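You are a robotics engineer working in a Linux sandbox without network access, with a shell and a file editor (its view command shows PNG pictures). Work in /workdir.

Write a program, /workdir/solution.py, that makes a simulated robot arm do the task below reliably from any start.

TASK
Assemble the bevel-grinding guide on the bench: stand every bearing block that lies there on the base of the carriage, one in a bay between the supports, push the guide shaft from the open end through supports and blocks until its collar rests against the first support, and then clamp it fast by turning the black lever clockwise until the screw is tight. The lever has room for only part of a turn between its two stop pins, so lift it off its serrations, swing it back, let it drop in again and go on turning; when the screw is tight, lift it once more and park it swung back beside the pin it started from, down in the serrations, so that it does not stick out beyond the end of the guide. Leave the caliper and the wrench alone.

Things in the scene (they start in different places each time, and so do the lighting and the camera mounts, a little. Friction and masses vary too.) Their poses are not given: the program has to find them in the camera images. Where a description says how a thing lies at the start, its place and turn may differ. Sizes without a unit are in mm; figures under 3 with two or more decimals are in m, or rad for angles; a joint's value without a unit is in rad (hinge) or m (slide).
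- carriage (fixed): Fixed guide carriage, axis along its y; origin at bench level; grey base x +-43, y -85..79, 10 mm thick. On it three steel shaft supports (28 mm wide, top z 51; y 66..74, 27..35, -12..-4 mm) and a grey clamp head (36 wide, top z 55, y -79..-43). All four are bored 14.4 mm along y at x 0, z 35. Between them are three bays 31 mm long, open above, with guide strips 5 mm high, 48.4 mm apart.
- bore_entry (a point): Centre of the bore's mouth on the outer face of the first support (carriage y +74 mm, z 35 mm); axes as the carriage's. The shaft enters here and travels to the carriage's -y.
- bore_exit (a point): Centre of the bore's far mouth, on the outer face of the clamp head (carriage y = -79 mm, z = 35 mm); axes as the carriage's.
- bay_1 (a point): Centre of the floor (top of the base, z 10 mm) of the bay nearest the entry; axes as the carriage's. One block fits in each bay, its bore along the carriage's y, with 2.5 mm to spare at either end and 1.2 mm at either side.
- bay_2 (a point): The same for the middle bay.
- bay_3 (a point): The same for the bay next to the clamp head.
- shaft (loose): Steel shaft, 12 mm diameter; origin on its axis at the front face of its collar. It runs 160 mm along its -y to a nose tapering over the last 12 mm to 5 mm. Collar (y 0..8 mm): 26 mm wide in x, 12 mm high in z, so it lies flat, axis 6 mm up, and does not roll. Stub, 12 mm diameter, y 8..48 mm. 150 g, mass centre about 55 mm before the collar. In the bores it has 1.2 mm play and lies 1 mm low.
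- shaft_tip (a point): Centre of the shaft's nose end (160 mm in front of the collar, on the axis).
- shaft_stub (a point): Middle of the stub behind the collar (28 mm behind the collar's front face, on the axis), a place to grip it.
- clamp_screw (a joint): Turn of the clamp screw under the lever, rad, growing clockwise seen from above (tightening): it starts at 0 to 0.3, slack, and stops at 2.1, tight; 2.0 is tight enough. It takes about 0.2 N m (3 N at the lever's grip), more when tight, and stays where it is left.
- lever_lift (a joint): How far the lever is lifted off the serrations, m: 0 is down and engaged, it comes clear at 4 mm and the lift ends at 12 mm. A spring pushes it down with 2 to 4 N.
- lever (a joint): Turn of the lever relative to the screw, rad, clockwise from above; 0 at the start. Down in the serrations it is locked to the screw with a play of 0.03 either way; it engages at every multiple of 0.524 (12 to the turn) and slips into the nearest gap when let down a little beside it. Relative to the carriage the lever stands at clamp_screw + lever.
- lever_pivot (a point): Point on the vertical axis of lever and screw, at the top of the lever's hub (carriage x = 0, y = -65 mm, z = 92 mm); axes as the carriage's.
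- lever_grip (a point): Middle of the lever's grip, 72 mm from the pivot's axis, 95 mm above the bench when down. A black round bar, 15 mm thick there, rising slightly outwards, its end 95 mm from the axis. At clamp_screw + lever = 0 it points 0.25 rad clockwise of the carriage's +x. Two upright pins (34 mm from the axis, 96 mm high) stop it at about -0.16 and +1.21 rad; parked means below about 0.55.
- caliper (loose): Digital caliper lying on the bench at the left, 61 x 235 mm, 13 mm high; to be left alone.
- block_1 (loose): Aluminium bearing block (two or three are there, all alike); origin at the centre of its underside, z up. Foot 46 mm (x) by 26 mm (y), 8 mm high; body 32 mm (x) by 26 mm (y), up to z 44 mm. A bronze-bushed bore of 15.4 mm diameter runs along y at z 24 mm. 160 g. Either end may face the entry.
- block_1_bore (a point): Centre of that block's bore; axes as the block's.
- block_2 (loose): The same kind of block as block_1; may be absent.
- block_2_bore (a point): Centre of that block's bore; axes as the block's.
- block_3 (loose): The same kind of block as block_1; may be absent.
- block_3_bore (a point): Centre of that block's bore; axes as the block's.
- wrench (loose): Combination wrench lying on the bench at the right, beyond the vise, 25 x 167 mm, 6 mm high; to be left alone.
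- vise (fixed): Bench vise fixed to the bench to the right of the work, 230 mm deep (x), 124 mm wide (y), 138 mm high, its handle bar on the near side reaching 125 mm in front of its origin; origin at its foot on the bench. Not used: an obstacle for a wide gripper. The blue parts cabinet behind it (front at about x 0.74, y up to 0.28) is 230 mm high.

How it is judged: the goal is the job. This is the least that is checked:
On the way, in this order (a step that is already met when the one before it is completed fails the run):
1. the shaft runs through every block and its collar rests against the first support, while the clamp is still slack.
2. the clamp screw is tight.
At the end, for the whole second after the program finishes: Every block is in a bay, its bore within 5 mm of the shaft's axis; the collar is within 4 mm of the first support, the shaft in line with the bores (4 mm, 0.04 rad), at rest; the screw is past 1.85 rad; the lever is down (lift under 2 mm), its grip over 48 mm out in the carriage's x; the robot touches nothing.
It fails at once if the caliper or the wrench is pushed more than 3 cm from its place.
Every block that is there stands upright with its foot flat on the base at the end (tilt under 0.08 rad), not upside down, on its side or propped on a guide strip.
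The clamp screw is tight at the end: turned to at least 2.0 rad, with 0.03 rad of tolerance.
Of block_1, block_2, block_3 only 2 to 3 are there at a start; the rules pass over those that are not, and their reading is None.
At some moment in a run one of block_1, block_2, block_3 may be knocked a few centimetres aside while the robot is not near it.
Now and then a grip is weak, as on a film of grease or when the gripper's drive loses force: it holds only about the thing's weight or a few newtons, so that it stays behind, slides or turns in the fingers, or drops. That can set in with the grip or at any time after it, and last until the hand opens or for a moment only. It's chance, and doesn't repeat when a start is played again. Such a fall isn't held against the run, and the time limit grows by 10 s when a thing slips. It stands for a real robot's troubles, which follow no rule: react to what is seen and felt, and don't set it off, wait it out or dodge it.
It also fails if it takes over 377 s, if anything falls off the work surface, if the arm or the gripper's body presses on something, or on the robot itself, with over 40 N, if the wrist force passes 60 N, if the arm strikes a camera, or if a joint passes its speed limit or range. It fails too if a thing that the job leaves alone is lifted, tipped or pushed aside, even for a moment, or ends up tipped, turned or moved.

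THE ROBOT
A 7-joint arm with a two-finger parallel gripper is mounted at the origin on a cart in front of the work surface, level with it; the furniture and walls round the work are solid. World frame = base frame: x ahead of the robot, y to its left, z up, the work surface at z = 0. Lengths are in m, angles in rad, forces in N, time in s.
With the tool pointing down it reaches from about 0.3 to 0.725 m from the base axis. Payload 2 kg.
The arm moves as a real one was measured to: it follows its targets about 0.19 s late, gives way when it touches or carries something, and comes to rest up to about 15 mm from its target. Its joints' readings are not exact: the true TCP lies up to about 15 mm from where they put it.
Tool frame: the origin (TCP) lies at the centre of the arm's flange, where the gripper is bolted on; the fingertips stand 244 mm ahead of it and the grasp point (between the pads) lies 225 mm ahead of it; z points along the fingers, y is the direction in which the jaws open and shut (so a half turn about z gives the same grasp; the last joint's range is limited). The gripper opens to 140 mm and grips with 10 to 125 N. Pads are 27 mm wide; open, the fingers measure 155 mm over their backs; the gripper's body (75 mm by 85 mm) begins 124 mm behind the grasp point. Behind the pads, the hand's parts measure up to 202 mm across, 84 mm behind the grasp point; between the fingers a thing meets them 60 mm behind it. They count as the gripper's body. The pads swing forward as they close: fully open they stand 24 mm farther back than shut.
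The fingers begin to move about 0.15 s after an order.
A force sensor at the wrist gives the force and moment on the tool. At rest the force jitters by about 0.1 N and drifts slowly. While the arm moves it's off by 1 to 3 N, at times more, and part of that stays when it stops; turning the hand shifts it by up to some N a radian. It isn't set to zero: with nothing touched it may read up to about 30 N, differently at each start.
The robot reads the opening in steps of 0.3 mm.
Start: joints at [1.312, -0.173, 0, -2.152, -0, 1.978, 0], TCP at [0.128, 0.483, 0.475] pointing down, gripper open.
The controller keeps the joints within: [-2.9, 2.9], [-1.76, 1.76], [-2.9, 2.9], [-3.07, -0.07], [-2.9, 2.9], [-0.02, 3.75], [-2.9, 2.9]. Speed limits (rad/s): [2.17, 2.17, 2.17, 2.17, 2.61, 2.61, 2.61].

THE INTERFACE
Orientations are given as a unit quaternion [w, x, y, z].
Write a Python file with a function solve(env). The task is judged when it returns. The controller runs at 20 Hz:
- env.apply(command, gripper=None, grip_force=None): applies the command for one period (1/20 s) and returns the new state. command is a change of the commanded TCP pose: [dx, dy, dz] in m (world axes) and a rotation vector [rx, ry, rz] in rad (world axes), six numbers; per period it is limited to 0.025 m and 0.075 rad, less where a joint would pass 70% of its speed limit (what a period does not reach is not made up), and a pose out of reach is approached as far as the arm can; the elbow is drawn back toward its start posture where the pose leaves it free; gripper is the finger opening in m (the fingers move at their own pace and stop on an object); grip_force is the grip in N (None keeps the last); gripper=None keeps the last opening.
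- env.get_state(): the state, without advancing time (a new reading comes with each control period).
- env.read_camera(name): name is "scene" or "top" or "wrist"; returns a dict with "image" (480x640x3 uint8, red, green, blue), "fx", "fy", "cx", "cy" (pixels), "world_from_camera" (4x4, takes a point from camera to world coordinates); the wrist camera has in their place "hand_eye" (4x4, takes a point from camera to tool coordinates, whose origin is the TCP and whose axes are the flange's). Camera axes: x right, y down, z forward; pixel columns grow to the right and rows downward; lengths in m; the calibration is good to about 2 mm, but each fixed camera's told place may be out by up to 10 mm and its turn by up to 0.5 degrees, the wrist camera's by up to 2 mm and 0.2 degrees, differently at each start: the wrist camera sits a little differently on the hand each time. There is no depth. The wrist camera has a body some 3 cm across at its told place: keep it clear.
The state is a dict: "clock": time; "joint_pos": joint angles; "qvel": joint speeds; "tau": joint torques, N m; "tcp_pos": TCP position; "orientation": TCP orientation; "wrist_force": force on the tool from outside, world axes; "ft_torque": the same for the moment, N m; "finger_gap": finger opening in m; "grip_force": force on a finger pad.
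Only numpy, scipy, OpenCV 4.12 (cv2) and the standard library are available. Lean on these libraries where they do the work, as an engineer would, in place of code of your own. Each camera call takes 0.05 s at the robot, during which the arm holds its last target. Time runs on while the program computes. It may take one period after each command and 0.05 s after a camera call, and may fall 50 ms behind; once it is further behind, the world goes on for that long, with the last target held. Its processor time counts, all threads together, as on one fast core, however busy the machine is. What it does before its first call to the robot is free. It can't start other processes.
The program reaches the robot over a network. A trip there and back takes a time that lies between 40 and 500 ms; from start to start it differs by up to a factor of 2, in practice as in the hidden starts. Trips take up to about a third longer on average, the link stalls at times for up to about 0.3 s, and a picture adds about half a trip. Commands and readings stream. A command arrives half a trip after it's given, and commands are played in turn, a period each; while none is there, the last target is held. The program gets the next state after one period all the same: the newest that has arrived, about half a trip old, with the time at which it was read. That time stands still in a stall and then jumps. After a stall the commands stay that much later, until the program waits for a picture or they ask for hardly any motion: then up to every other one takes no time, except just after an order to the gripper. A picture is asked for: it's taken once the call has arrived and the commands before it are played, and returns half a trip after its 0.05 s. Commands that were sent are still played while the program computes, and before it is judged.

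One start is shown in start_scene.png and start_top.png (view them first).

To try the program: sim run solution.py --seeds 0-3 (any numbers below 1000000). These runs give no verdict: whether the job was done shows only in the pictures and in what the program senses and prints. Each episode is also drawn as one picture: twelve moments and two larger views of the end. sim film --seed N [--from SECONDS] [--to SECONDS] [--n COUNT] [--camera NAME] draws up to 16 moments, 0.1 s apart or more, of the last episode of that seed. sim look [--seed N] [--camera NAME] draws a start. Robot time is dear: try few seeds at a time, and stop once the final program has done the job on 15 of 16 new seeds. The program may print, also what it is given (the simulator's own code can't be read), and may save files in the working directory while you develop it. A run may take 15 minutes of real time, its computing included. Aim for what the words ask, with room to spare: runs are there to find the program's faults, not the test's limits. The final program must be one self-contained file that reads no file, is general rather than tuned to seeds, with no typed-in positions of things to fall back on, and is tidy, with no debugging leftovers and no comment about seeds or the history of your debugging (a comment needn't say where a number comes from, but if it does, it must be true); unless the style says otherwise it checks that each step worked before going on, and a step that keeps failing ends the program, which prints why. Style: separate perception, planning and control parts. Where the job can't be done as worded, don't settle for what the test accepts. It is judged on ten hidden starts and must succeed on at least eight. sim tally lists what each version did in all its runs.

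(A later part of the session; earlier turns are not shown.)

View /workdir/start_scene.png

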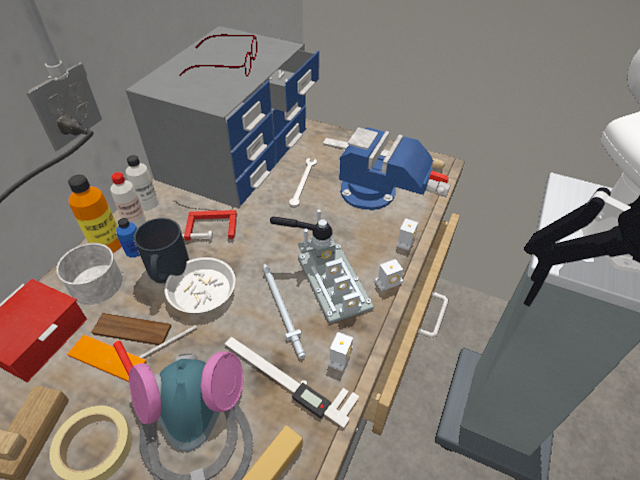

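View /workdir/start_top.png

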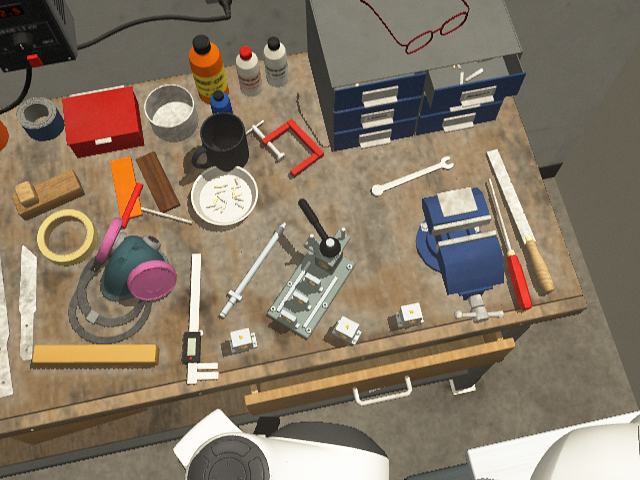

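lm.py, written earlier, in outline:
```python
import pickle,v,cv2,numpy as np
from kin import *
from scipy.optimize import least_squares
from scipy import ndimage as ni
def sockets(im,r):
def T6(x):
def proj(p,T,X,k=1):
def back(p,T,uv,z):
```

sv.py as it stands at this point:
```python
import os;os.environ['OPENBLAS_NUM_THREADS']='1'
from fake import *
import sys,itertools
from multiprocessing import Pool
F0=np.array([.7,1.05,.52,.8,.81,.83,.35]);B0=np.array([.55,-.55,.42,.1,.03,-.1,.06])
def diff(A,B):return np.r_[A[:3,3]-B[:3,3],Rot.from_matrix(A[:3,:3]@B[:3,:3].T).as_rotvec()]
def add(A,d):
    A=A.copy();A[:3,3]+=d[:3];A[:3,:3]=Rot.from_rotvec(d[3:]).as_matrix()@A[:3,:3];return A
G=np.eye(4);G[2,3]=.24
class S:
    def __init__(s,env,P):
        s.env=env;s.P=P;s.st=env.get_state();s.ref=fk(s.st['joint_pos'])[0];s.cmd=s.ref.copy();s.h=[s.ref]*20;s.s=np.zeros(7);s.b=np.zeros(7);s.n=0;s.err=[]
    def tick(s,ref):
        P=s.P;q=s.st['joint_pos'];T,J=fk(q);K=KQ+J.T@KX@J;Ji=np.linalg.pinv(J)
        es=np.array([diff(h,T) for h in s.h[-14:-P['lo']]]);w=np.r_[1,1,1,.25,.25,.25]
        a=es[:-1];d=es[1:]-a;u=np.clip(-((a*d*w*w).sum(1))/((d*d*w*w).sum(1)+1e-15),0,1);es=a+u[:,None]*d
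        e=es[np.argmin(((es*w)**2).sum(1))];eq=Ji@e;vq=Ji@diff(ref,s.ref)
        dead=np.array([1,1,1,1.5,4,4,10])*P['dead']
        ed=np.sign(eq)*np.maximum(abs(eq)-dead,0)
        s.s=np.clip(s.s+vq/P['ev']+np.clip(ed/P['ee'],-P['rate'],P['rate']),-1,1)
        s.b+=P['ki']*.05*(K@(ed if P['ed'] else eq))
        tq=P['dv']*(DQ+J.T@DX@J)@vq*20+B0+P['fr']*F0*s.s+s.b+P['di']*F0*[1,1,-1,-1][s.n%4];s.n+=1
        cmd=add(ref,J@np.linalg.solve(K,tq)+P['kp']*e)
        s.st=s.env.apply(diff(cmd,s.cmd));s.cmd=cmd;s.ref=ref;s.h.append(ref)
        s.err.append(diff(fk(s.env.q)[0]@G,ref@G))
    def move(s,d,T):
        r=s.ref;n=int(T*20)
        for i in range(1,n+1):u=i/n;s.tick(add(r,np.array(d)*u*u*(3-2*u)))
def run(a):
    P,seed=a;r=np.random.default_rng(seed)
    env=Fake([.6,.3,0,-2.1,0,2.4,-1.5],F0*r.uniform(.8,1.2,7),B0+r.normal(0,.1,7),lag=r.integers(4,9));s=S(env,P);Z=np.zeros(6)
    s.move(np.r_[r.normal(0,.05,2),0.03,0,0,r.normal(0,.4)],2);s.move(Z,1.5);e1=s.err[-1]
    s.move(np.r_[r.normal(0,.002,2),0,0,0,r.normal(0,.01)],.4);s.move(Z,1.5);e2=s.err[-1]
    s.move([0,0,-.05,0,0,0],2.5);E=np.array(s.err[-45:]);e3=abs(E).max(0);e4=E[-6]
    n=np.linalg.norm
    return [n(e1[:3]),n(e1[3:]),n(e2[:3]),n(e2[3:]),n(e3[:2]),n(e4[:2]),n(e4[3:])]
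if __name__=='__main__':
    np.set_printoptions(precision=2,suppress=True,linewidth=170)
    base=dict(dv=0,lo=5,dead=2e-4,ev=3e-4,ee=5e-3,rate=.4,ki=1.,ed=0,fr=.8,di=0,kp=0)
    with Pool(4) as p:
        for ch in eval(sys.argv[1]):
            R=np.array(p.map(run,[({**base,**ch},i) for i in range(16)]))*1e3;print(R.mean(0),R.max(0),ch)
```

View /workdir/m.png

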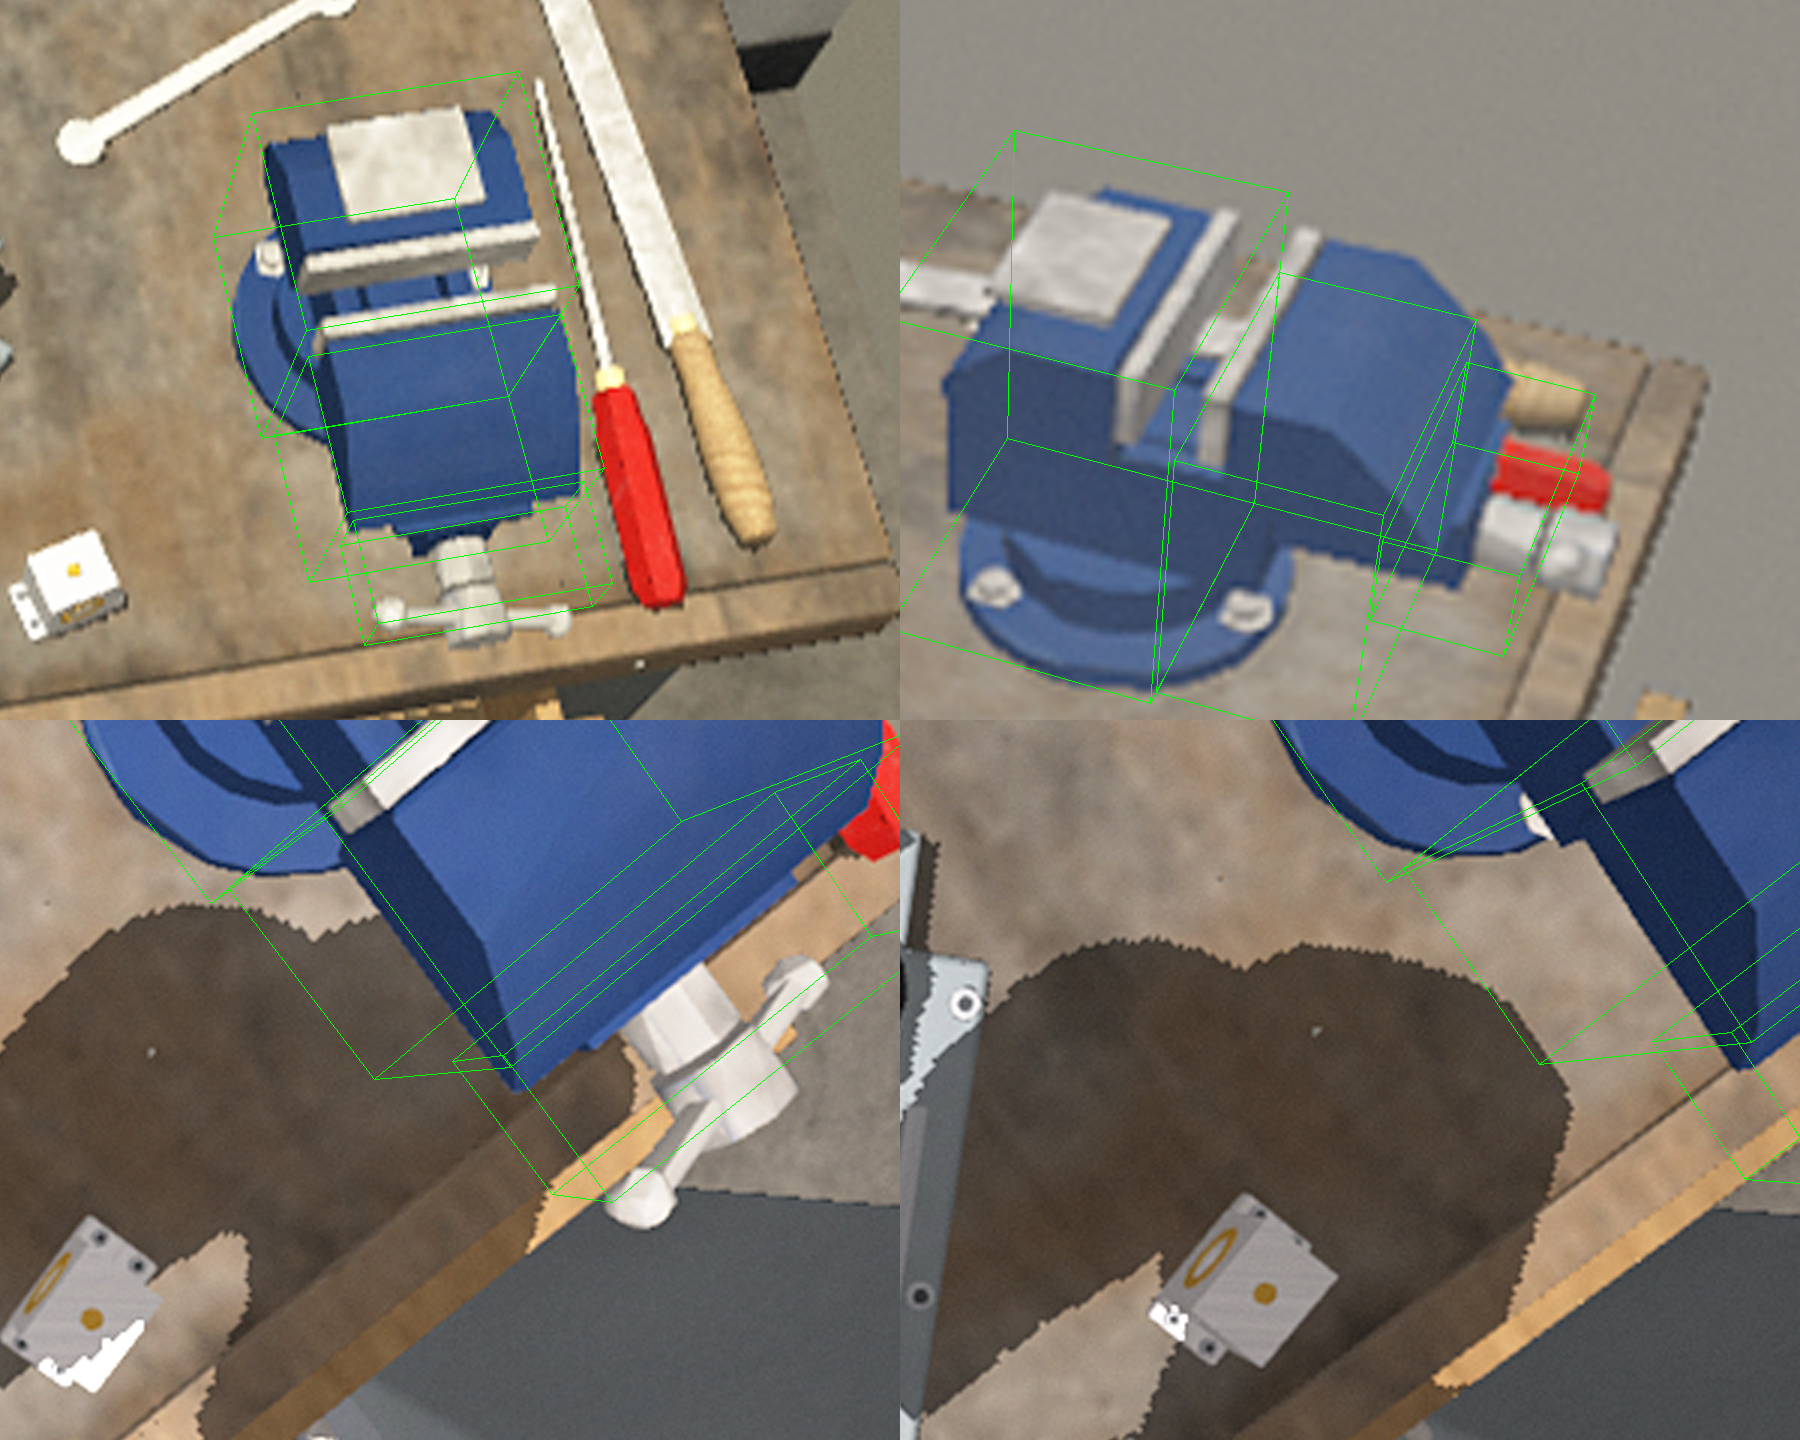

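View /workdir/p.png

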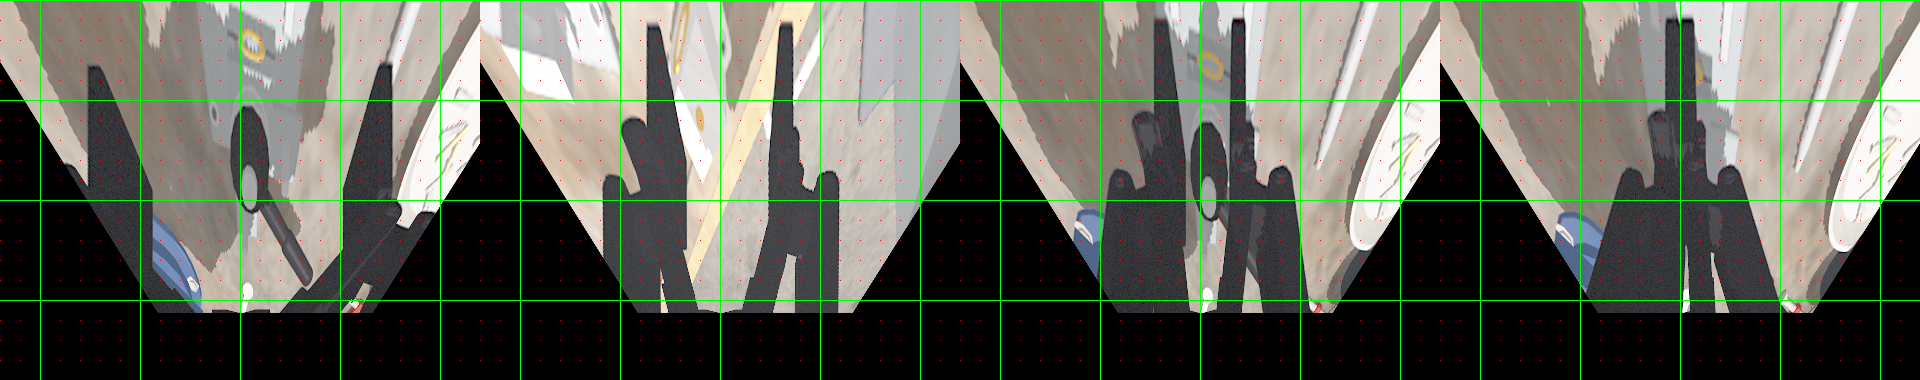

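```bash
cd /workdir; cat > tv.py <<'E'
from lm import *
x,R,o=pickle.load(open('d/ba.pkl','rb'))
wc=lambda p:fk(p['state']['joint_pos']+x[21:28])[0]@p['hand_eye']@T6(x[28:34])
V=[(W[1],wc(W[1]),(340,0),3),(W[2],wc(W[2]),(340,0),3),(pics[1],pics[1]['world_from_camera'],(320,100),6),(pics[0],pics[0]['world_from_camera'],(370,165),4)]
for n,o in dict(kink=[(485,220),(857,190),(435,425),None],front=[(517,368),None,(540,545),(362,530)],jaw=[(387,92),(770,55),(332,405),(325,337)],ball=[(638,475),None,(668,557),(390,612)],back=[None,None,(48,378),(265,145)],farjaw=[None,None,(420,235),(556,303)]).items():
    r=least_squares(lambda X:np.hstack([proj(p,T,X[None])[0]-(np.array(u)/s+c-.5) for (p,T,c,s),u in zip(V,o) if u]),[.4,.1,.1]);print(n,r.x*1e3,r.fun)
E
python3 tv.py
```

```text
kink [429.16 135.35 125.15] [ 1.2   0.5   0.33  0.17 -4.83  1.56]
front [391.84 136.68  91.19] [ 2.04  0.04 -5.61  0.49 -1.86  2.31]
jaw [463.57 137.97 130.08] [ 0.25 -0.03  0.49  0.26 -5.19 -0.71  0.33  2.92]
ball [353.72 130.97  95.03] [ 1.38  0.66 -6.4   0.22  0.32  2.44]
back [557.46 139.02 116.38] [-3.52 -1.76  0.84  3.32]
farjaw [461.07  40.6  133.82] [-2.84 -1.54  0.45  2.61]
```

```bash
cd /workdir; mkdir -p src; cat > src/a_head.py <<'E'
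"""Assemble the bevel-grinding guide: blocks into the bays, shaft through them, clamp tight.

Parts: geometry and models, perception, planning, control, and the job that strings them together.
Poses are 4x4 matrices. The "hand" frame has the tool's axes and its origin at the grasp point.
"""
import itertools
from collections import deque, namedtuple

import cv2
import numpy as np
from scipy import ndimage
from scipy.optimize import least_squares
from scipy.spatial import Delaunay
from scipy.spatial.transform import Rotation

MM = 1e-3
PERIOD = 0.05
UP = np.array([0.0, 0.0, 1.0])
norm, inv = np.linalg.norm, np.linalg.inv


class Failure(Exception):
    """A step that cannot be done, or that keeps failing."""


# ======================================================================================
# Geometry and models
# ======================================================================================

def pose(x=0.0, y=0.0, z=0.0, yaw=0.0):
    c, s = np.cos(yaw), np.sin(yaw)
    return np.array([[c, -s, 0, x], [s, c, 0, y], [0, 0, 1, z], [0, 0, 0, 1]])


def displaced(frame, step):
    """The frame shifted by step[:3] and turned about its origin by step[3:], in world axes."""
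    moved = frame.copy()
    moved[:3, 3] += step[:3]
    moved[:3, :3] = Rotation.from_rotvec(step[3:]).as_matrix() @ frame[:3, :3]
    return moved


def difference(to, start):
    """The step with which displaced() takes `start` to `to`."""
    turn = Rotation.from_matrix(to[:3, :3] @ start[:3, :3].T)
    return np.r_[to[:3, 3] - start[:3, 3], turn.as_rotvec()]


def turned(rx=0.0, ry=0.0):
    return displaced(np.eye(4), np.array([0, 0, 0, rx, ry, 0]))


def raised(frame, height):
    return pose(z=height) @ frame


def transform(frame, points):
    return np.asarray(points) @ frame[:3, :3].T + frame[:3, 3]


def yaw_of(frame):
    return np.arctan2(frame[1, 0], frame[0, 0])


def wrap(angle):
    return (angle + np.pi) % (2 * np.pi) - np.pi


def distance(a, b):
    return norm(a[:3, 3] - b[:3, 3])


def box(x, y, z):
    """Corners of a box from its ranges in mm; the lowest comes first and the highest last."""
    return np.array(list(itertools.product(x, y, z))) * MM


def circle(radius, y, z=0, count=16):
    """Points of a circle round an axis along y, from sizes in mm."""
    angle = np.arange(count) * 2 * np.pi / count
    return np.c_[radius * np.cos(angle), np.full(count, y), z + radius * np.sin(angle)] * MM


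# A shape is a list of convex parts, each given by its vertices.
BASE = box((-43, 43), (-85, 79), (0, 10))
SUPPORTS = [box((-14, 14), (y, y + 8), (10, 51)) for y in (66, 27, -12)]
CLAMP_HEAD = box((-18, 18), (-79, -43), (10, 55))
PIN_BRACKETS = [box((0, 45), (-72, -48), (48, 55)), box((-16, 9), (-109, -70), (48, 55))]
CARRIAGE = [BASE, CLAMP_HEAD, *SUPPORTS, *PIN_BRACKETS]
LEVER_SPACE = box((-18, 95), (-160, -48), (55, 105))
# Hex sockets of the screws in the base, as measured in wrist pictures.
SOCKETS = np.array([[x, y, 13.5] for x, y in
                    ((37, 66), (-37, 66), (37, 12), (-37, 12), (-37, -72))]) * MM
BAYS = [pose(0, y * MM, 10 * MM) for y in (50.5, 11.5, -27.5)]
ENTRY_Y, BORE_Z = 74 * MM, 35 * MM

BLOCK = [box((-23, 23), (-13, 13), (0, 8)), box((-16, 16), (-13, 13), (0, 44))]
BLOCK_CENTRE = np.array([0, 0, 22 * MM])
NIPPLE = np.array([0, 0, 45 * MM])
BLOCK_WEIGHT = 1.57
UPRIGHT = pose()
ON_BORE_FACE = pose(0, 22 * MM, 13 * MM) @ turned(rx=np.pi / 2)
ON_SIDE = pose(-22 * MM, 0, 24.1 * MM) @ turned(ry=np.pi / 2 + np.arctan2(7, 36))
UPSIDE_DOWN = pose(z=44 * MM) @ turned(rx=np.pi)

SHAFT = [np.r_[circle(2.5, -160), circle(6, -148), circle(6, 48)], box((-13, 13), (0, 8), (-6, 6))]
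SHAFT_LYING = pose(z=6 * MM)
SHAFT_LENGTH, STUB_END, SHAFT_BALANCE = 160 * MM, 48 * MM, -55 * MM
SHAFT_WEIGHT = 1.47

PIVOT = pose(0, -65 * MM, 0, -0.25)
LEVER_Z = 94 * MM
LEVER_STOPS = (-0.16, 1.21)
NOTCH, LEVER_PLAY, SCREW_TIGHT = 2 * np.pi / 12, 0.03, 2.1

DOWN = turned(rx=np.pi)
HAND = pose(z=225 * MM)
FINGERTIP, PAD_HALF_WIDTH = 19 * MM, 13.5 * MM
JOINT_RANGE = np.array([[-2.9, -1.76, -2.9, -3.07, -2.9, -0.02, -2.9],
                        [2.9, 1.76, 2.9, -0.07, 2.9, 3.75, 2.9]])
LINKS = [turned(rx=twist * np.pi / 2) @ pose(a, 0, d) for a, d, twist in (
    (0, 0.333, 0), (0, 0, -1), (0, 0.316, 1), (0.0825, 0, 1),
    (-0.0825, 0.384, -1), (0, 0, 1), (0.088, 0.107, 1))]


def joint_frames(joints):
    """The frames of the seven joints; the last is the flange."""
    links = (link @ pose(yaw=angle) for link, angle in zip(LINKS, joints))
    return np.array(list(itertools.accumulate(links, np.matmul)))


def flange_and_jacobian(joints):
    frames = joint_frames(joints)
    axes = frames[:, :3, 2]
    return frames[-1], np.c_[np.cross(axes, frames[-1, :3, 3] - frames[:, :3, 3]), axes].T


E
cat > src/b_perc.py <<'E'
# ======================================================================================
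# Perception
# ======================================================================================

Sighting = namedtuple("Sighting", "score pose")
PLANAR, FREE = [0, 1, 5], [0, 1, 2, 3, 4, 5]


def best(sightings):
    return max(sightings, key=lambda sighting: sighting.score, default=Sighting(0.0, None))


def sample(layer, pixels):
    """Values of an image layer at (column, row) positions; zero outside the image."""
    rows_columns = np.moveaxis(pixels, -1, 0)[::-1]
    return ndimage.map_coordinates(layer, rows_columns, order=1, output=float)


class View:
    """A picture and the pose of its camera.

    Most measurements use the warmth, log(red / blue): shadows hardly change it, and it is low
    on bare metal, higher on the bench and highest on brass.
    """

    def __init__(self, picture, camera, grey=0.0):
        self.camera = camera
        self.grey = grey  # warmth of the carriage's base in this light
        self.focal = np.array([picture["fx"], picture["fy"]])
        self.centre = np.array([picture["cx"], picture["cy"]])
        image = picture["image"].astype(np.float32)
        self.brightness = np.log(image.mean(axis=2) + 5)
        red, _, blue = cv2.split(cv2.GaussianBlur(image, (0, 0), 0.6))
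        self.warmth = np.log((red + 5) / (blue + 5))
        self.black = np.maximum(red, blue) < 34
        # The fingers, the lever and the vise hide what is behind them.
        hidden = ndimage.binary_opening(self.black) | (self.warmth < -0.45)
        self.visible = (~ndimage.binary_dilation(hidden)).astype(np.float32)

    def project(self, points):
        local = (points - self.camera[:3, 3]) @ self.camera[:3, :3]
        return local[..., :2] / local[..., 2:] * self.focal + self.centre

    def rays(self, pixels):
        flat = (np.asarray(pixels) - self.centre) / self.focal
        return flat @ self.camera[:3, :2].T + self.camera[:3, 2]

    def on_plane(self, pixels, height):
        rays = self.rays(pixels)
        return self.camera[:3, 3] + rays * (height - self.camera[2, 3]) / rays[..., 2:]

    def pixels_per_metre(self, point):
        return self.focal[0] / ((point - self.camera[:3, 3]) @ self.camera[:3, 2])

    def brass(self):
        return np.clip((self.warmth - self.grey - 0.6) / 0.2, 0, 1)

    def metal(self):
        """1 on bare metal, -1 on the bench, 0 where hidden."""
        level = np.clip((self.grey + 0.18 - self.warmth) / 0.05, -1, 1)
        return level * (1 - self.brass()) * self.visible

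    def measure_grey(self, carriage):
        rim = [[x, y, 0.01] for x in (-0.036, 0.036) for y in np.linspace(-0.04, 0.06, 40)]
        self.grey = np.median(sample(self.warmth, self.project(transform(carriage, rim))))


class PlanView:
    """A square of a horizontal plane, on which things look the same size wherever they lie."""

    def __init__(self, view, centre, reach, cell):
        self.view, self.centre, self.cell = view, np.asarray(centre), cell
        steps = np.arange(-round(reach / cell), round(reach / cell) + 1) * cell
        x, y = np.meshgrid(steps, steps)
        self.points = self.centre + np.dstack([x, y, 0 * x])
        self.metal = sample(view.metal(), view.project(self.points)).astype(np.float32)

    def silhouette(self, shape, frame, half):
        """The shape as the camera sees it, in a mask reaching `half` cells from the centre."""
        mask = np.zeros((2 * half + 1,) * 2, np.uint8)
        for part in shape:
            flat = self.view.on_plane(self.view.project(transform(frame, part)), self.centre[2])
            cells = (flat - self.centre)[:, :2] / self.cell + half
            cv2.fillConvexPoly(mask, cv2.convexHull(np.int32(cells * 16)), 1, shift=4)
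        return mask

    def ignore(self, shape, frame):
        self.metal[self.silhouette(shape, frame, len(self.metal) // 2) > 0] = 0

    def match(self, shape, stance, yaws, count=1):
        """The best separate places for the shape: metal within its outline, bench around it."""
        size = norm(transform(stance, np.vstack(shape)), axis=1).max()
        half = round((size + 0.025) / self.cell)
        scores = []
        for yaw in yaws:
            inside = self.silhouette(shape, pose(*self.centre[:2], 0, yaw) @ stance, half)
            rim = cv2.dilate(inside, None, iterations=round(0.006 / self.cell)) - inside
            kernel = np.float32(inside / inside.sum() - rim / rim.sum()) / 2
            scores.append(cv2.filter2D(self.metal, -1, kernel, borderType=cv2.BORDER_CONSTANT))
        top, which = np.max(scores, axis=0), np.argmax(scores, axis=0)
        peaks = np.argwhere(top == ndimage.maximum_filter(top, round(0.04 / self.cell)))
        peaks = peaks[np.argsort(-top[tuple(peaks.T)])[:count]]
        return [Sighting(top[r, c], pose(*self.points[r, c, :2], 0, yaws[which[r, c]]) @ stance)
                for r, c in peaks]


def outline(view, shape, frame):
    """Points on the shape's outline, in its own frame, and their outward normals in the image."""
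    points, normals, owners, borders = [], [], [], []
    for index, part in enumerate(shape):
        pixels = view.project(transform(frame, part))
        hull = cv2.convexHull(np.float32(pixels), returnPoints=False).ravel()
        after = np.roll(hull, -1)
        along = pixels[after] - pixels[hull]
        lengths = norm(along, axis=1)
        outward = along[:, ::-1] * [1, -1] / lengths[:, None]
        ends = np.cumsum(lengths)
        arc = np.arange(1, ends[-1], 2.0)
        edge = np.searchsorted(ends, arc)
        left = ((ends[edge] - arc) / lengths[edge])[:, None]
        points.append(part[hull[edge]] * left + part[after[edge]] * (1 - left))
        normals.append(outward[edge])
        owners.append(np.full(len(edge), index))
        borders.append((outward, np.sum(outward * pixels[hull], axis=1)))
    points, normals, owners = np.vstack(points), np.vstack(normals), np.hstack(owners)
    outside = view.project(transform(frame, points)) + 1.5 * normals
    free = np.all([(outside @ outward.T > offset).any(axis=1) | (owners == index)
                   for index, (outward, offset) in enumerate(borders)], axis=0)
    return points[free], normals[free]


def edge_steps(view, pixels, normals, offsets):
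    """The rise in warmth across the outline at offsets along its normals, and where it is seen."""
    centres = pixels[:, None] + normals[:, None] * offsets[:, None]
    inner, outer = centres - 1.3 * normals[:, None], centres + 1.3 * normals[:, None]
    seen = sample(view.visible, inner) * sample(view.visible, outer) > 0.99
    ceiling = view.grey + 0.4
    rise = (np.minimum(sample(view.warmth, outer), ceiling)
            - np.minimum(sample(view.warmth, inner), ceiling))
    return rise * seen, seen


def outline_score(views, shape, frame):
    """The share of the shape's outline that shows as an edge."""
    found, seen, total = 0.0, 0, 0
    for view in views:
        points, normals = outline(view, shape, frame)
        rise, valid = edge_steps(view, view.project(transform(frame, points)), normals, np.zeros(1))
        found += np.clip(rise / 0.06, 0, 1).sum()
        seen, total = seen + valid.sum(), total + len(points)
    return found / max(seen, 0.3 * total)


def fit_outline(views, shape, frame, freedoms=PLANAR, reaches=(5 * MM, 3 * MM, 1.5 * MM)):
    """Move the shape until its outline lies on the edges in the views."""
    basis = np.eye(6)[:, freedoms] * np.array([MM, MM, MM, 0.02, 0.02, 0.02])[:, None]
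    for reach in reaches:
        matches = []
        for view in views:
            points, normals = outline(view, shape, frame)
            pixels = view.project(transform(frame, points))
            offsets = np.linspace(-1, 1, 25) * max(reach * view.pixels_per_metre(frame[:3, 3]), 2)
            rise, _ = edge_steps(view, pixels, normals, offsets)
            good = rise.max(axis=1) > 0.05
            edges = pixels + normals * offsets[rise.argmax(axis=1), None]
            matches.append((view, points[good], normals[good], edges[good]))

        def residuals(x):
            moved = displaced(frame, basis @ x)
            return np.hstack([0.1 * x] + [
                np.sum((view.project(transform(moved, points)) - edges) * normals, axis=1)
                for view, points, normals, edges in matches])

        fit = least_squares(residuals, np.zeros(len(freedoms)), loss="cauchy", max_nfev=10)
        frame = displaced(frame, basis @ fit.x)
    return Sighting(outline_score(views, shape, frame), frame)


def full_turn(count):
    return np.arange(count) * 2 * np.pi / count


def find_carriage(view):
    """Rough pose of the carriage in the top view; also sets the view's grey."""
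    middle = view.on_plane(view.centre, 0.01)
    view.grey = np.median(view.warmth[140:340, 200:440]) - 0.36
    plan = PlanView(view, middle, 0.33, 3 * MM)
    hub = transform(PIVOT, circle(13, 0)[:, [0, 2, 1]] + [0, 0, 0.085])
    for _, frame in plan.match(CARRIAGE, pose(), full_turn(72), count=5):
        on_hub = sample(view.brightness, view.project(transform(frame, hub)))
        if np.median(on_hub) < np.log(70):
            view.measure_grey(frame)
            return fit_outline([view], CARRIAGE, frame).pose
    raise Failure("the carriage is not to be seen")


def find_vise(view):
    """Pose of the front left corner of the vise's jaw: the nearest large blue patch."""
    labels, _ = ndimage.label((view.warmth < view.grey - 0.35) & ~view.black)
    large = np.flatnonzero(np.bincount(labels.ravel()) > 1000)[1:]
    patches = [view.on_plane(np.argwhere(labels == label)[:, ::-1], 0.1) for label in large]
    if not patches:
        raise Failure("the vise is not to be seen")
    patch = min(patches, key=lambda points: points[:, 0].mean())
    front = np.percentile(patch[:, 0], 2)
    return pose(front, np.percentile(patch[patch[:, 0] < front + 0.03, 1], 99))


def find_shaft(view, near, reach, carriage):
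    """The shaft, lying on the bench within `reach` of the point `near`."""
    plan = PlanView(view, [*near[:2], 6 * MM], reach + 0.11, 2 * MM)
    plan.ignore(CARRIAGE, carriage)
    guesses = plan.match(SHAFT, SHAFT_LYING @ pose(y=-SHAFT_BALANCE), full_turn(144), count=3)
    end_for_end = pose(y=STUB_END - SHAFT_LENGTH, yaw=np.pi)
    return best(fit_outline([view], SHAFT, guess.pose @ flip)
                for guess in guesses for flip in (pose(), end_for_end))


def brass_score(views, frame):
    """How well the brass on a block's outline agrees with its nipple and bushes, from 0 to 1."""
    marks = [(NIPPLE[None], UP)] + [(circle(8.7, 13 * s, 24), [0, s, 0]) for s in (-1, 1)]
    shown = []
    for view in views:
        brass = ndimage.maximum_filter(view.warmth, 3) > view.grey + 0.45
        for points, normal in marks:
            points = transform(frame, points)
            sight = view.camera[:3, 3] - points[0]
            if frame[:3, :3] @ normal @ sight > 0.25 * norm(sight):
                shown.append(sample(brass, view.project(points)).mean())
    return np.mean(shown) if shown else 0.5


def fit_block(view, near, stances, known):
    """The likeliest way in which a block rests on the bench at the point `near`."""
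    plan = PlanView(view, [*near[:2], BLOCK_CENTRE[2]], 0.06, 1.25 * MM)
    for shape, frame in known:
        plan.ignore(shape, frame)
    sightings = []
    for stance in stances:
        for yaws in np.split(full_turn(36), 2)[:1 if abs(stance[2, 2]) > 0.9 else 2]:
            score, frame = fit_outline([view], BLOCK, plan.match(BLOCK, stance, yaws)[0].pose)
            sightings.append(Sighting(score * (0.6 + 0.4 * brass_score([view], frame)), frame))
    return best(sightings)


def find_blocks(view, near, reach, known, stances=(UPRIGHT,)):
    """Blocks on the bench within `reach` of `near`; `known` lists other (shape, pose) pairs."""
    plan = PlanView(view, [*near[:2], BLOCK_CENTRE[2]], reach + 0.03, 2 * MM)
    for shape, frame in known:
        plan.ignore(shape, frame)
    blocks = []
    for guess in plan.match(BLOCK, UPRIGHT, full_turn(12)[:6], count=8):
        if guess.score > 0.4:
            found = fit_block(view, guess.pose[:3, 3], stances, known)
            if found.score > 0.7 and all(distance(found.pose, b.pose) > 0.02 for b in blocks):
                blocks.append(found)
    return blocks


def find_nipple(view, point, reach):
    """Pixel of the round brass nipple nearest to `point` and within `reach` of it, or None."""
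    scale = view.pixels_per_metre(point)
    count, _, stats, centres = cv2.connectedComponentsWithStats(np.uint8(view.brass() > 0.5))
    width, area = stats[:, 2:4].max(axis=1), stats[:, 4]
    miss = norm(centres - view.project(point), axis=1) / scale
    miss[(abs(width / scale - 5.5 * MM) > 2.5 * MM) | (area < 0.5 * width ** 2)] = np.inf
    return centres[miss.argmin()] if miss.min() < reach else None


def locate_nipple(views, point, reach):
    """Position of the nipple near `point`, triangulated from the views, or None."""
    seen = [(view, find_nipple(view, point, reach)) for view in views]
    seen = [(view, pixel) for view, pixel in seen if pixel is not None]
    if len(seen) < 2:
        return None
    fit = least_squares(lambda x: np.hstack([v.project(x) - pixel for v, pixel in seen]), point)
    return fit.x if np.abs(fit.fun).max() < 2 else None


def find_lever(view, carriage):
    """The lever's angle on the carriage: where a dark bar runs outwards from the pivot."""
    angles = np.arange(LEVER_STOPS[0] - 0.3, LEVER_STOPS[1] + 0.3, 0.005)
    spokes = np.linspace(0.06, 0.085, 12)[:, None] * np.exp(-1j * angles)
    points = np.dstack([spokes.real, spokes.imag, np.full(spokes.shape, LEVER_Z)])
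    profile = sample(view.brightness, view.project(transform(carriage @ PIVOT, points)))
    profile = np.where(profile > 0, np.minimum(profile, np.log(80)), np.log(80)).mean(axis=0)
    darkness = ndimage.uniform_filter1d(np.log(80) - profile, 41)
    return angles[darkness.argmax()] if darkness.max() > 0.3 else None


def find_sockets(view, carriage, reach):
    """Indices and pixels of the base's screw sockets, when the pose is out by up to `reach`."""
    expected = transform(carriage, SOCKETS)
    radius = 2 * MM * view.pixels_per_metre(expected.mean(axis=0))
    half = int(np.ceil(1.7 * radius))
    spread = np.hypot(*np.mgrid[-half:half + 1, -half:half + 1])
    window = np.clip(1.7 * radius - spread + 0.5, 0, 1)
    window /= window.sum()
    spot = np.clip((spread - radius) / 1.2 + 0.5, 0, 1)
    spot -= np.sum(spot * window)
    spot /= np.sqrt(np.sum(spot ** 2 * window))
    # Normalised correlation with a floor on the contrast, so that faint stains do not count.
    light = view.brightness.astype(float)
    variance = cv2.filter2D(light ** 2, -1, window) - cv2.filter2D(light, -1, window) ** 2
    match = cv2.filter2D(light, -1, spot * window) / np.sqrt(np.abs(variance) + 0.08 ** 2)
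    peaks = (match > 0.8) & (match == ndimage.maximum_filter(match, 5))
    pixels = []
    for row, column in np.argwhere(peaks[half:-half, half:-half]) + half:
        a, b, c = np.c_[match[row, column - 1:column + 2], match[row - 1:row + 2, column]]
        pixels.append([column, row] + 0.5 * (a - c) / (a - 2 * b + c))
    pixels = np.reshape(pixels, (-1, 2))
    shifts = view.on_plane(pixels, expected[0, 2])[:, None] - expected
    votes = [np.argwhere(norm(shifts - shift, axis=2) < reach / 4)
             for shift in shifts.reshape(-1, 3) if norm(shift) < reach]
    pairs = max(votes, key=len, default=np.zeros((0, 2), int))
    return pairs[:, 1], pixels[pairs[:, 0]]


class Calibration:
    """Joint offsets, the wrist camera's mount and the carriage's pose, fitted together.

    They are what makes the base's screws appear where the wrist camera saw them.
    """

    SPREAD = np.r_[[0.01] * 7, [1.2 * MM] * 3, [0.002] * 3, 0.02, 0.02, 0.1]

    def __init__(self, carriage):
        self.guess = self.carriage = carriage
        self.joint_offsets, self.mount = np.zeros(7), np.eye(4)
        self.solution = np.zeros(len(self.SPREAD))
        self.observations = []
        self.grey = 0.0

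    def _adopt(self, solution):
        x = solution * self.SPREAD
        self.joint_offsets, self.mount = x[:7], displaced(np.eye(4), x[7:13])
        self.carriage = displaced(self.guess, np.array([x[13], x[14], 0, 0, 0, x[15]]))

    def _camera(self, joints, hand_eye):
        return joint_frames(joints + self.joint_offsets)[-1] @ hand_eye @ self.mount

    def _residuals(self, solution):
        self._adopt(solution)
        sockets = transform(self.carriage, SOCKETS)
        misses = []
        for view, joints, hand_eye, indices, pixels in self.observations:
            view.camera = self._camera(joints, hand_eye)
            misses.append(view.project(sockets[indices]) - pixels)
        misses = np.vstack(misses).ravel() / 0.15
        return np.r_[misses / (1 + (misses / 2) ** 2) ** 0.25, solution]

    def view(self, picture, joints):
        return View(picture, self._camera(joints, picture["hand_eye"]), self.grey)

    def learn(self, picture, joints):
        """Improve the fit with a wrist picture, if it shows enough screws; returns its view."""
        view = self.view(picture, joints)
        reach = 0.045 if len(self.observations) < 3 else 0.012
        indices, pixels = find_sockets(view, self.carriage, reach)
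        if len(set(indices)) >= 3:
            self.observations.append((view, joints, picture["hand_eye"], indices, pixels))
            self.solution = least_squares(self._residuals, self.solution, ftol=1e-4, max_nfev=20).x
            self.misfit = np.median(np.abs(self._residuals(self.solution)))
            view.measure_grey(self.carriage)
            self.grey = view.grey = np.median([seen[0].grey for seen in self.observations])
        return view


E
cat > t1.py <<'E'
import os;os.environ['OPENBLAS_NUM_THREADS']='1'
exec(open('src/a_head.py').read()+open('src/b_perc.py').read())
import pickle,v,time
cv2.setNumThreads(1)
np.set_printoptions(precision=3,suppress=True,linewidth=170)
def draw(im,view,shape,f,c=(0,255,0),s=1):
    p,n=outline(view,shape,f)
    for u in view.project(transform(f,p)):cv2.circle(im,tuple(np.int32((u+.5)*s).tolist()),0,c,-1)
if __name__=='__main__':
  out=[]
  for i,k in enumerate(open('d/top/order').read().split()):
    c=pickle.load(open(f'd/top/{k}.pkl','rb'));t=[time.time()];V=View(c,c['world_from_camera']);C=find_carriage(V);t.append(time.time())
    S=find_shaft(V,C[:3,3],.2,C);t.append(time.time());B=find_blocks(V,C[:3,3],.28,[(CARRIAGE,C),(SHAFT,S.pose)]);t.append(time.time())
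    r=inv(C)@S.pose
    print(i,'g %.2f'%V.grey,C[:2,3],'%.2f'%yaw_of(C),'S %.2f'%S.score,transform(r,[0,-.055,0])[:2],transform(r,[0,-.16,0])[:2],np.array([b.score for b in B]),find_vise(V)[:2,3],np.diff(t))
    im=cv2.resize(c['image'],None,fx=1.5,fy=1.5);draw(im,V,CARRIAGE,C,s=1.5);draw(im,V,SHAFT,S.pose,s=1.5)
    for b in B:draw(im,V,BLOCK,b.pose,(255,0,0),1.5)
    out.append(im[210:560,260:730])
  v.mont(out,4)
E
python3 t1.py
```

View /workdir/m.png

```text
0 g 0.01 [0.502 0.34 ] 0.75 S 1.00 [0.113 0.038] [ 0.125 -0.066] [0.965 0.864] [0.389 0.138] [0.357 1.09  0.491]
1 g 0.05 [0.496 0.351] 1.08 S 1.00 [0.093 0.02 ] [ 0.089 -0.085] [0.981 1.   ] [0.377 0.152] [0.261 1.016 0.513]
2 g 0.01 [0.569 0.278] 0.78 S 1.00 [0.091 0.033] [ 0.067 -0.07 ] [0.777 0.872 0.89 ] [0.393 0.14 ] [0.322 0.952 0.481]
3 g 0.01 [0.521 0.316] 0.95 S 1.00 [0.082 0.021] [ 0.065 -0.082] [0.983 0.899 0.986] [0.387 0.131] [0.254 0.936 0.432]
4 g -0.00 [0.525 0.299] 0.77 S 1.00 [0.092 0.019] [ 0.075 -0.084] [1.    0.804 0.81 ] [0.373 0.142] [0.257 0.936 0.643]
5 g 0.05 [0.503 0.301] 0.85 S 1.00 [0.101 0.03 ] [ 0.116 -0.074] [1.   0.86] [0.38  0.138] [0.358 1.145 0.565]
6 g -0.04 [0.507 0.3  ] 0.89 S 1.00 [0.105 0.027] [ 0.096 -0.077] [1.    0.95  0.985] [0.387 0.134] [0.281 1.115 0.547]
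7 g -0.00 [0.53  0.317] 0.83 S 1.00 [0.105 0.037] [ 0.122 -0.067] [0.84  0.825 0.85 ] [0.389 0.139] [0.306 0.98  0.434]
8 g 0.12 [0.482 0.322] 1.02 S 1.00 [0.104 0.019] [ 0.097 -0.086] [0.945 0.983 0.973] [0.384 0.133] [0.271 0.961 0.465]
9 g -0.01 [0.54  0.294] 1.02 S 1.00 [0.116 0.039] [ 0.138 -0.063] [0.772 0.99  0.848] [0.394 0.142] [0.293 1.027 0.455]
10 g 0.04 [0.533 0.291] 0.80 S 1.00 [0.109 0.011] [ 0.127 -0.093] [1.    1.    0.985] [0.383 0.142] [0.275 0.937 0.463]
11 g -0.04 [0.527 0.302] 0.76 S 1.00 [0.082 0.039] [ 0.063 -0.064] [0.972 0.963 1.   ] [0.373 0.14 ] [0.344 1.198 0.466]
12 g -0.00 [0.495 0.351] 0.88 S 1.00 [0.098 0.036] [ 0.085 -0.068] [0.881 0.971] [0.382 0.145] [0.253 1.018 0.374]
13 g -0.02 [0.562 0.29 ] 0.84 S 1.00 [0.078 0.041] [ 0.053 -0.061] [0.93 0.89] [0.392 0.142] [0.262 0.957 0.429]
14 g 0.03 [0.531 0.306] 1.06 S 1.00 [0.109 0.026] [ 0.12  -0.079] [0.968 0.806 1.   ] [0.385 0.15 ] [0.261 0.953 0.4  ]
15 g -0.01 [0.528 0.318] 0.77 S 1.00 [0.097 0.011] [ 0.089 -0.093] [0.896 0.933] [0.385 0.142] [0.234 0.821 0.412]
16 g 0.02 [0.471 0.283] 0.87 S 1.00 [0.112 0.007] [ 0.131 -0.097] [0.781 1.    1.   ] [0.38  0.131] [0.271 0.835 0.39 ]
17 g 0.09 [0.515 0.304] 0.88 S 1.00 [0.097 0.019] [ 0.103 -0.086] [0.97  0.919 0.958] [0.374 0.144] [0.228 0.852 0.399]
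18 g 0.02 [0.521 0.316] 0.77 S 1.00 [0.111 0.025] [ 0.115 -0.08 ] [0.793 0.897 0.988] [0.385 0.148] [0.238 0.866 0.401]
19 g 0.02 [0.527 0.329] 0.77 S 1.00 [0.097 0.031] [ 0.099 -0.074] [0.976 0.871] [0.391 0.152] [0.239 0.848 0.461]
```

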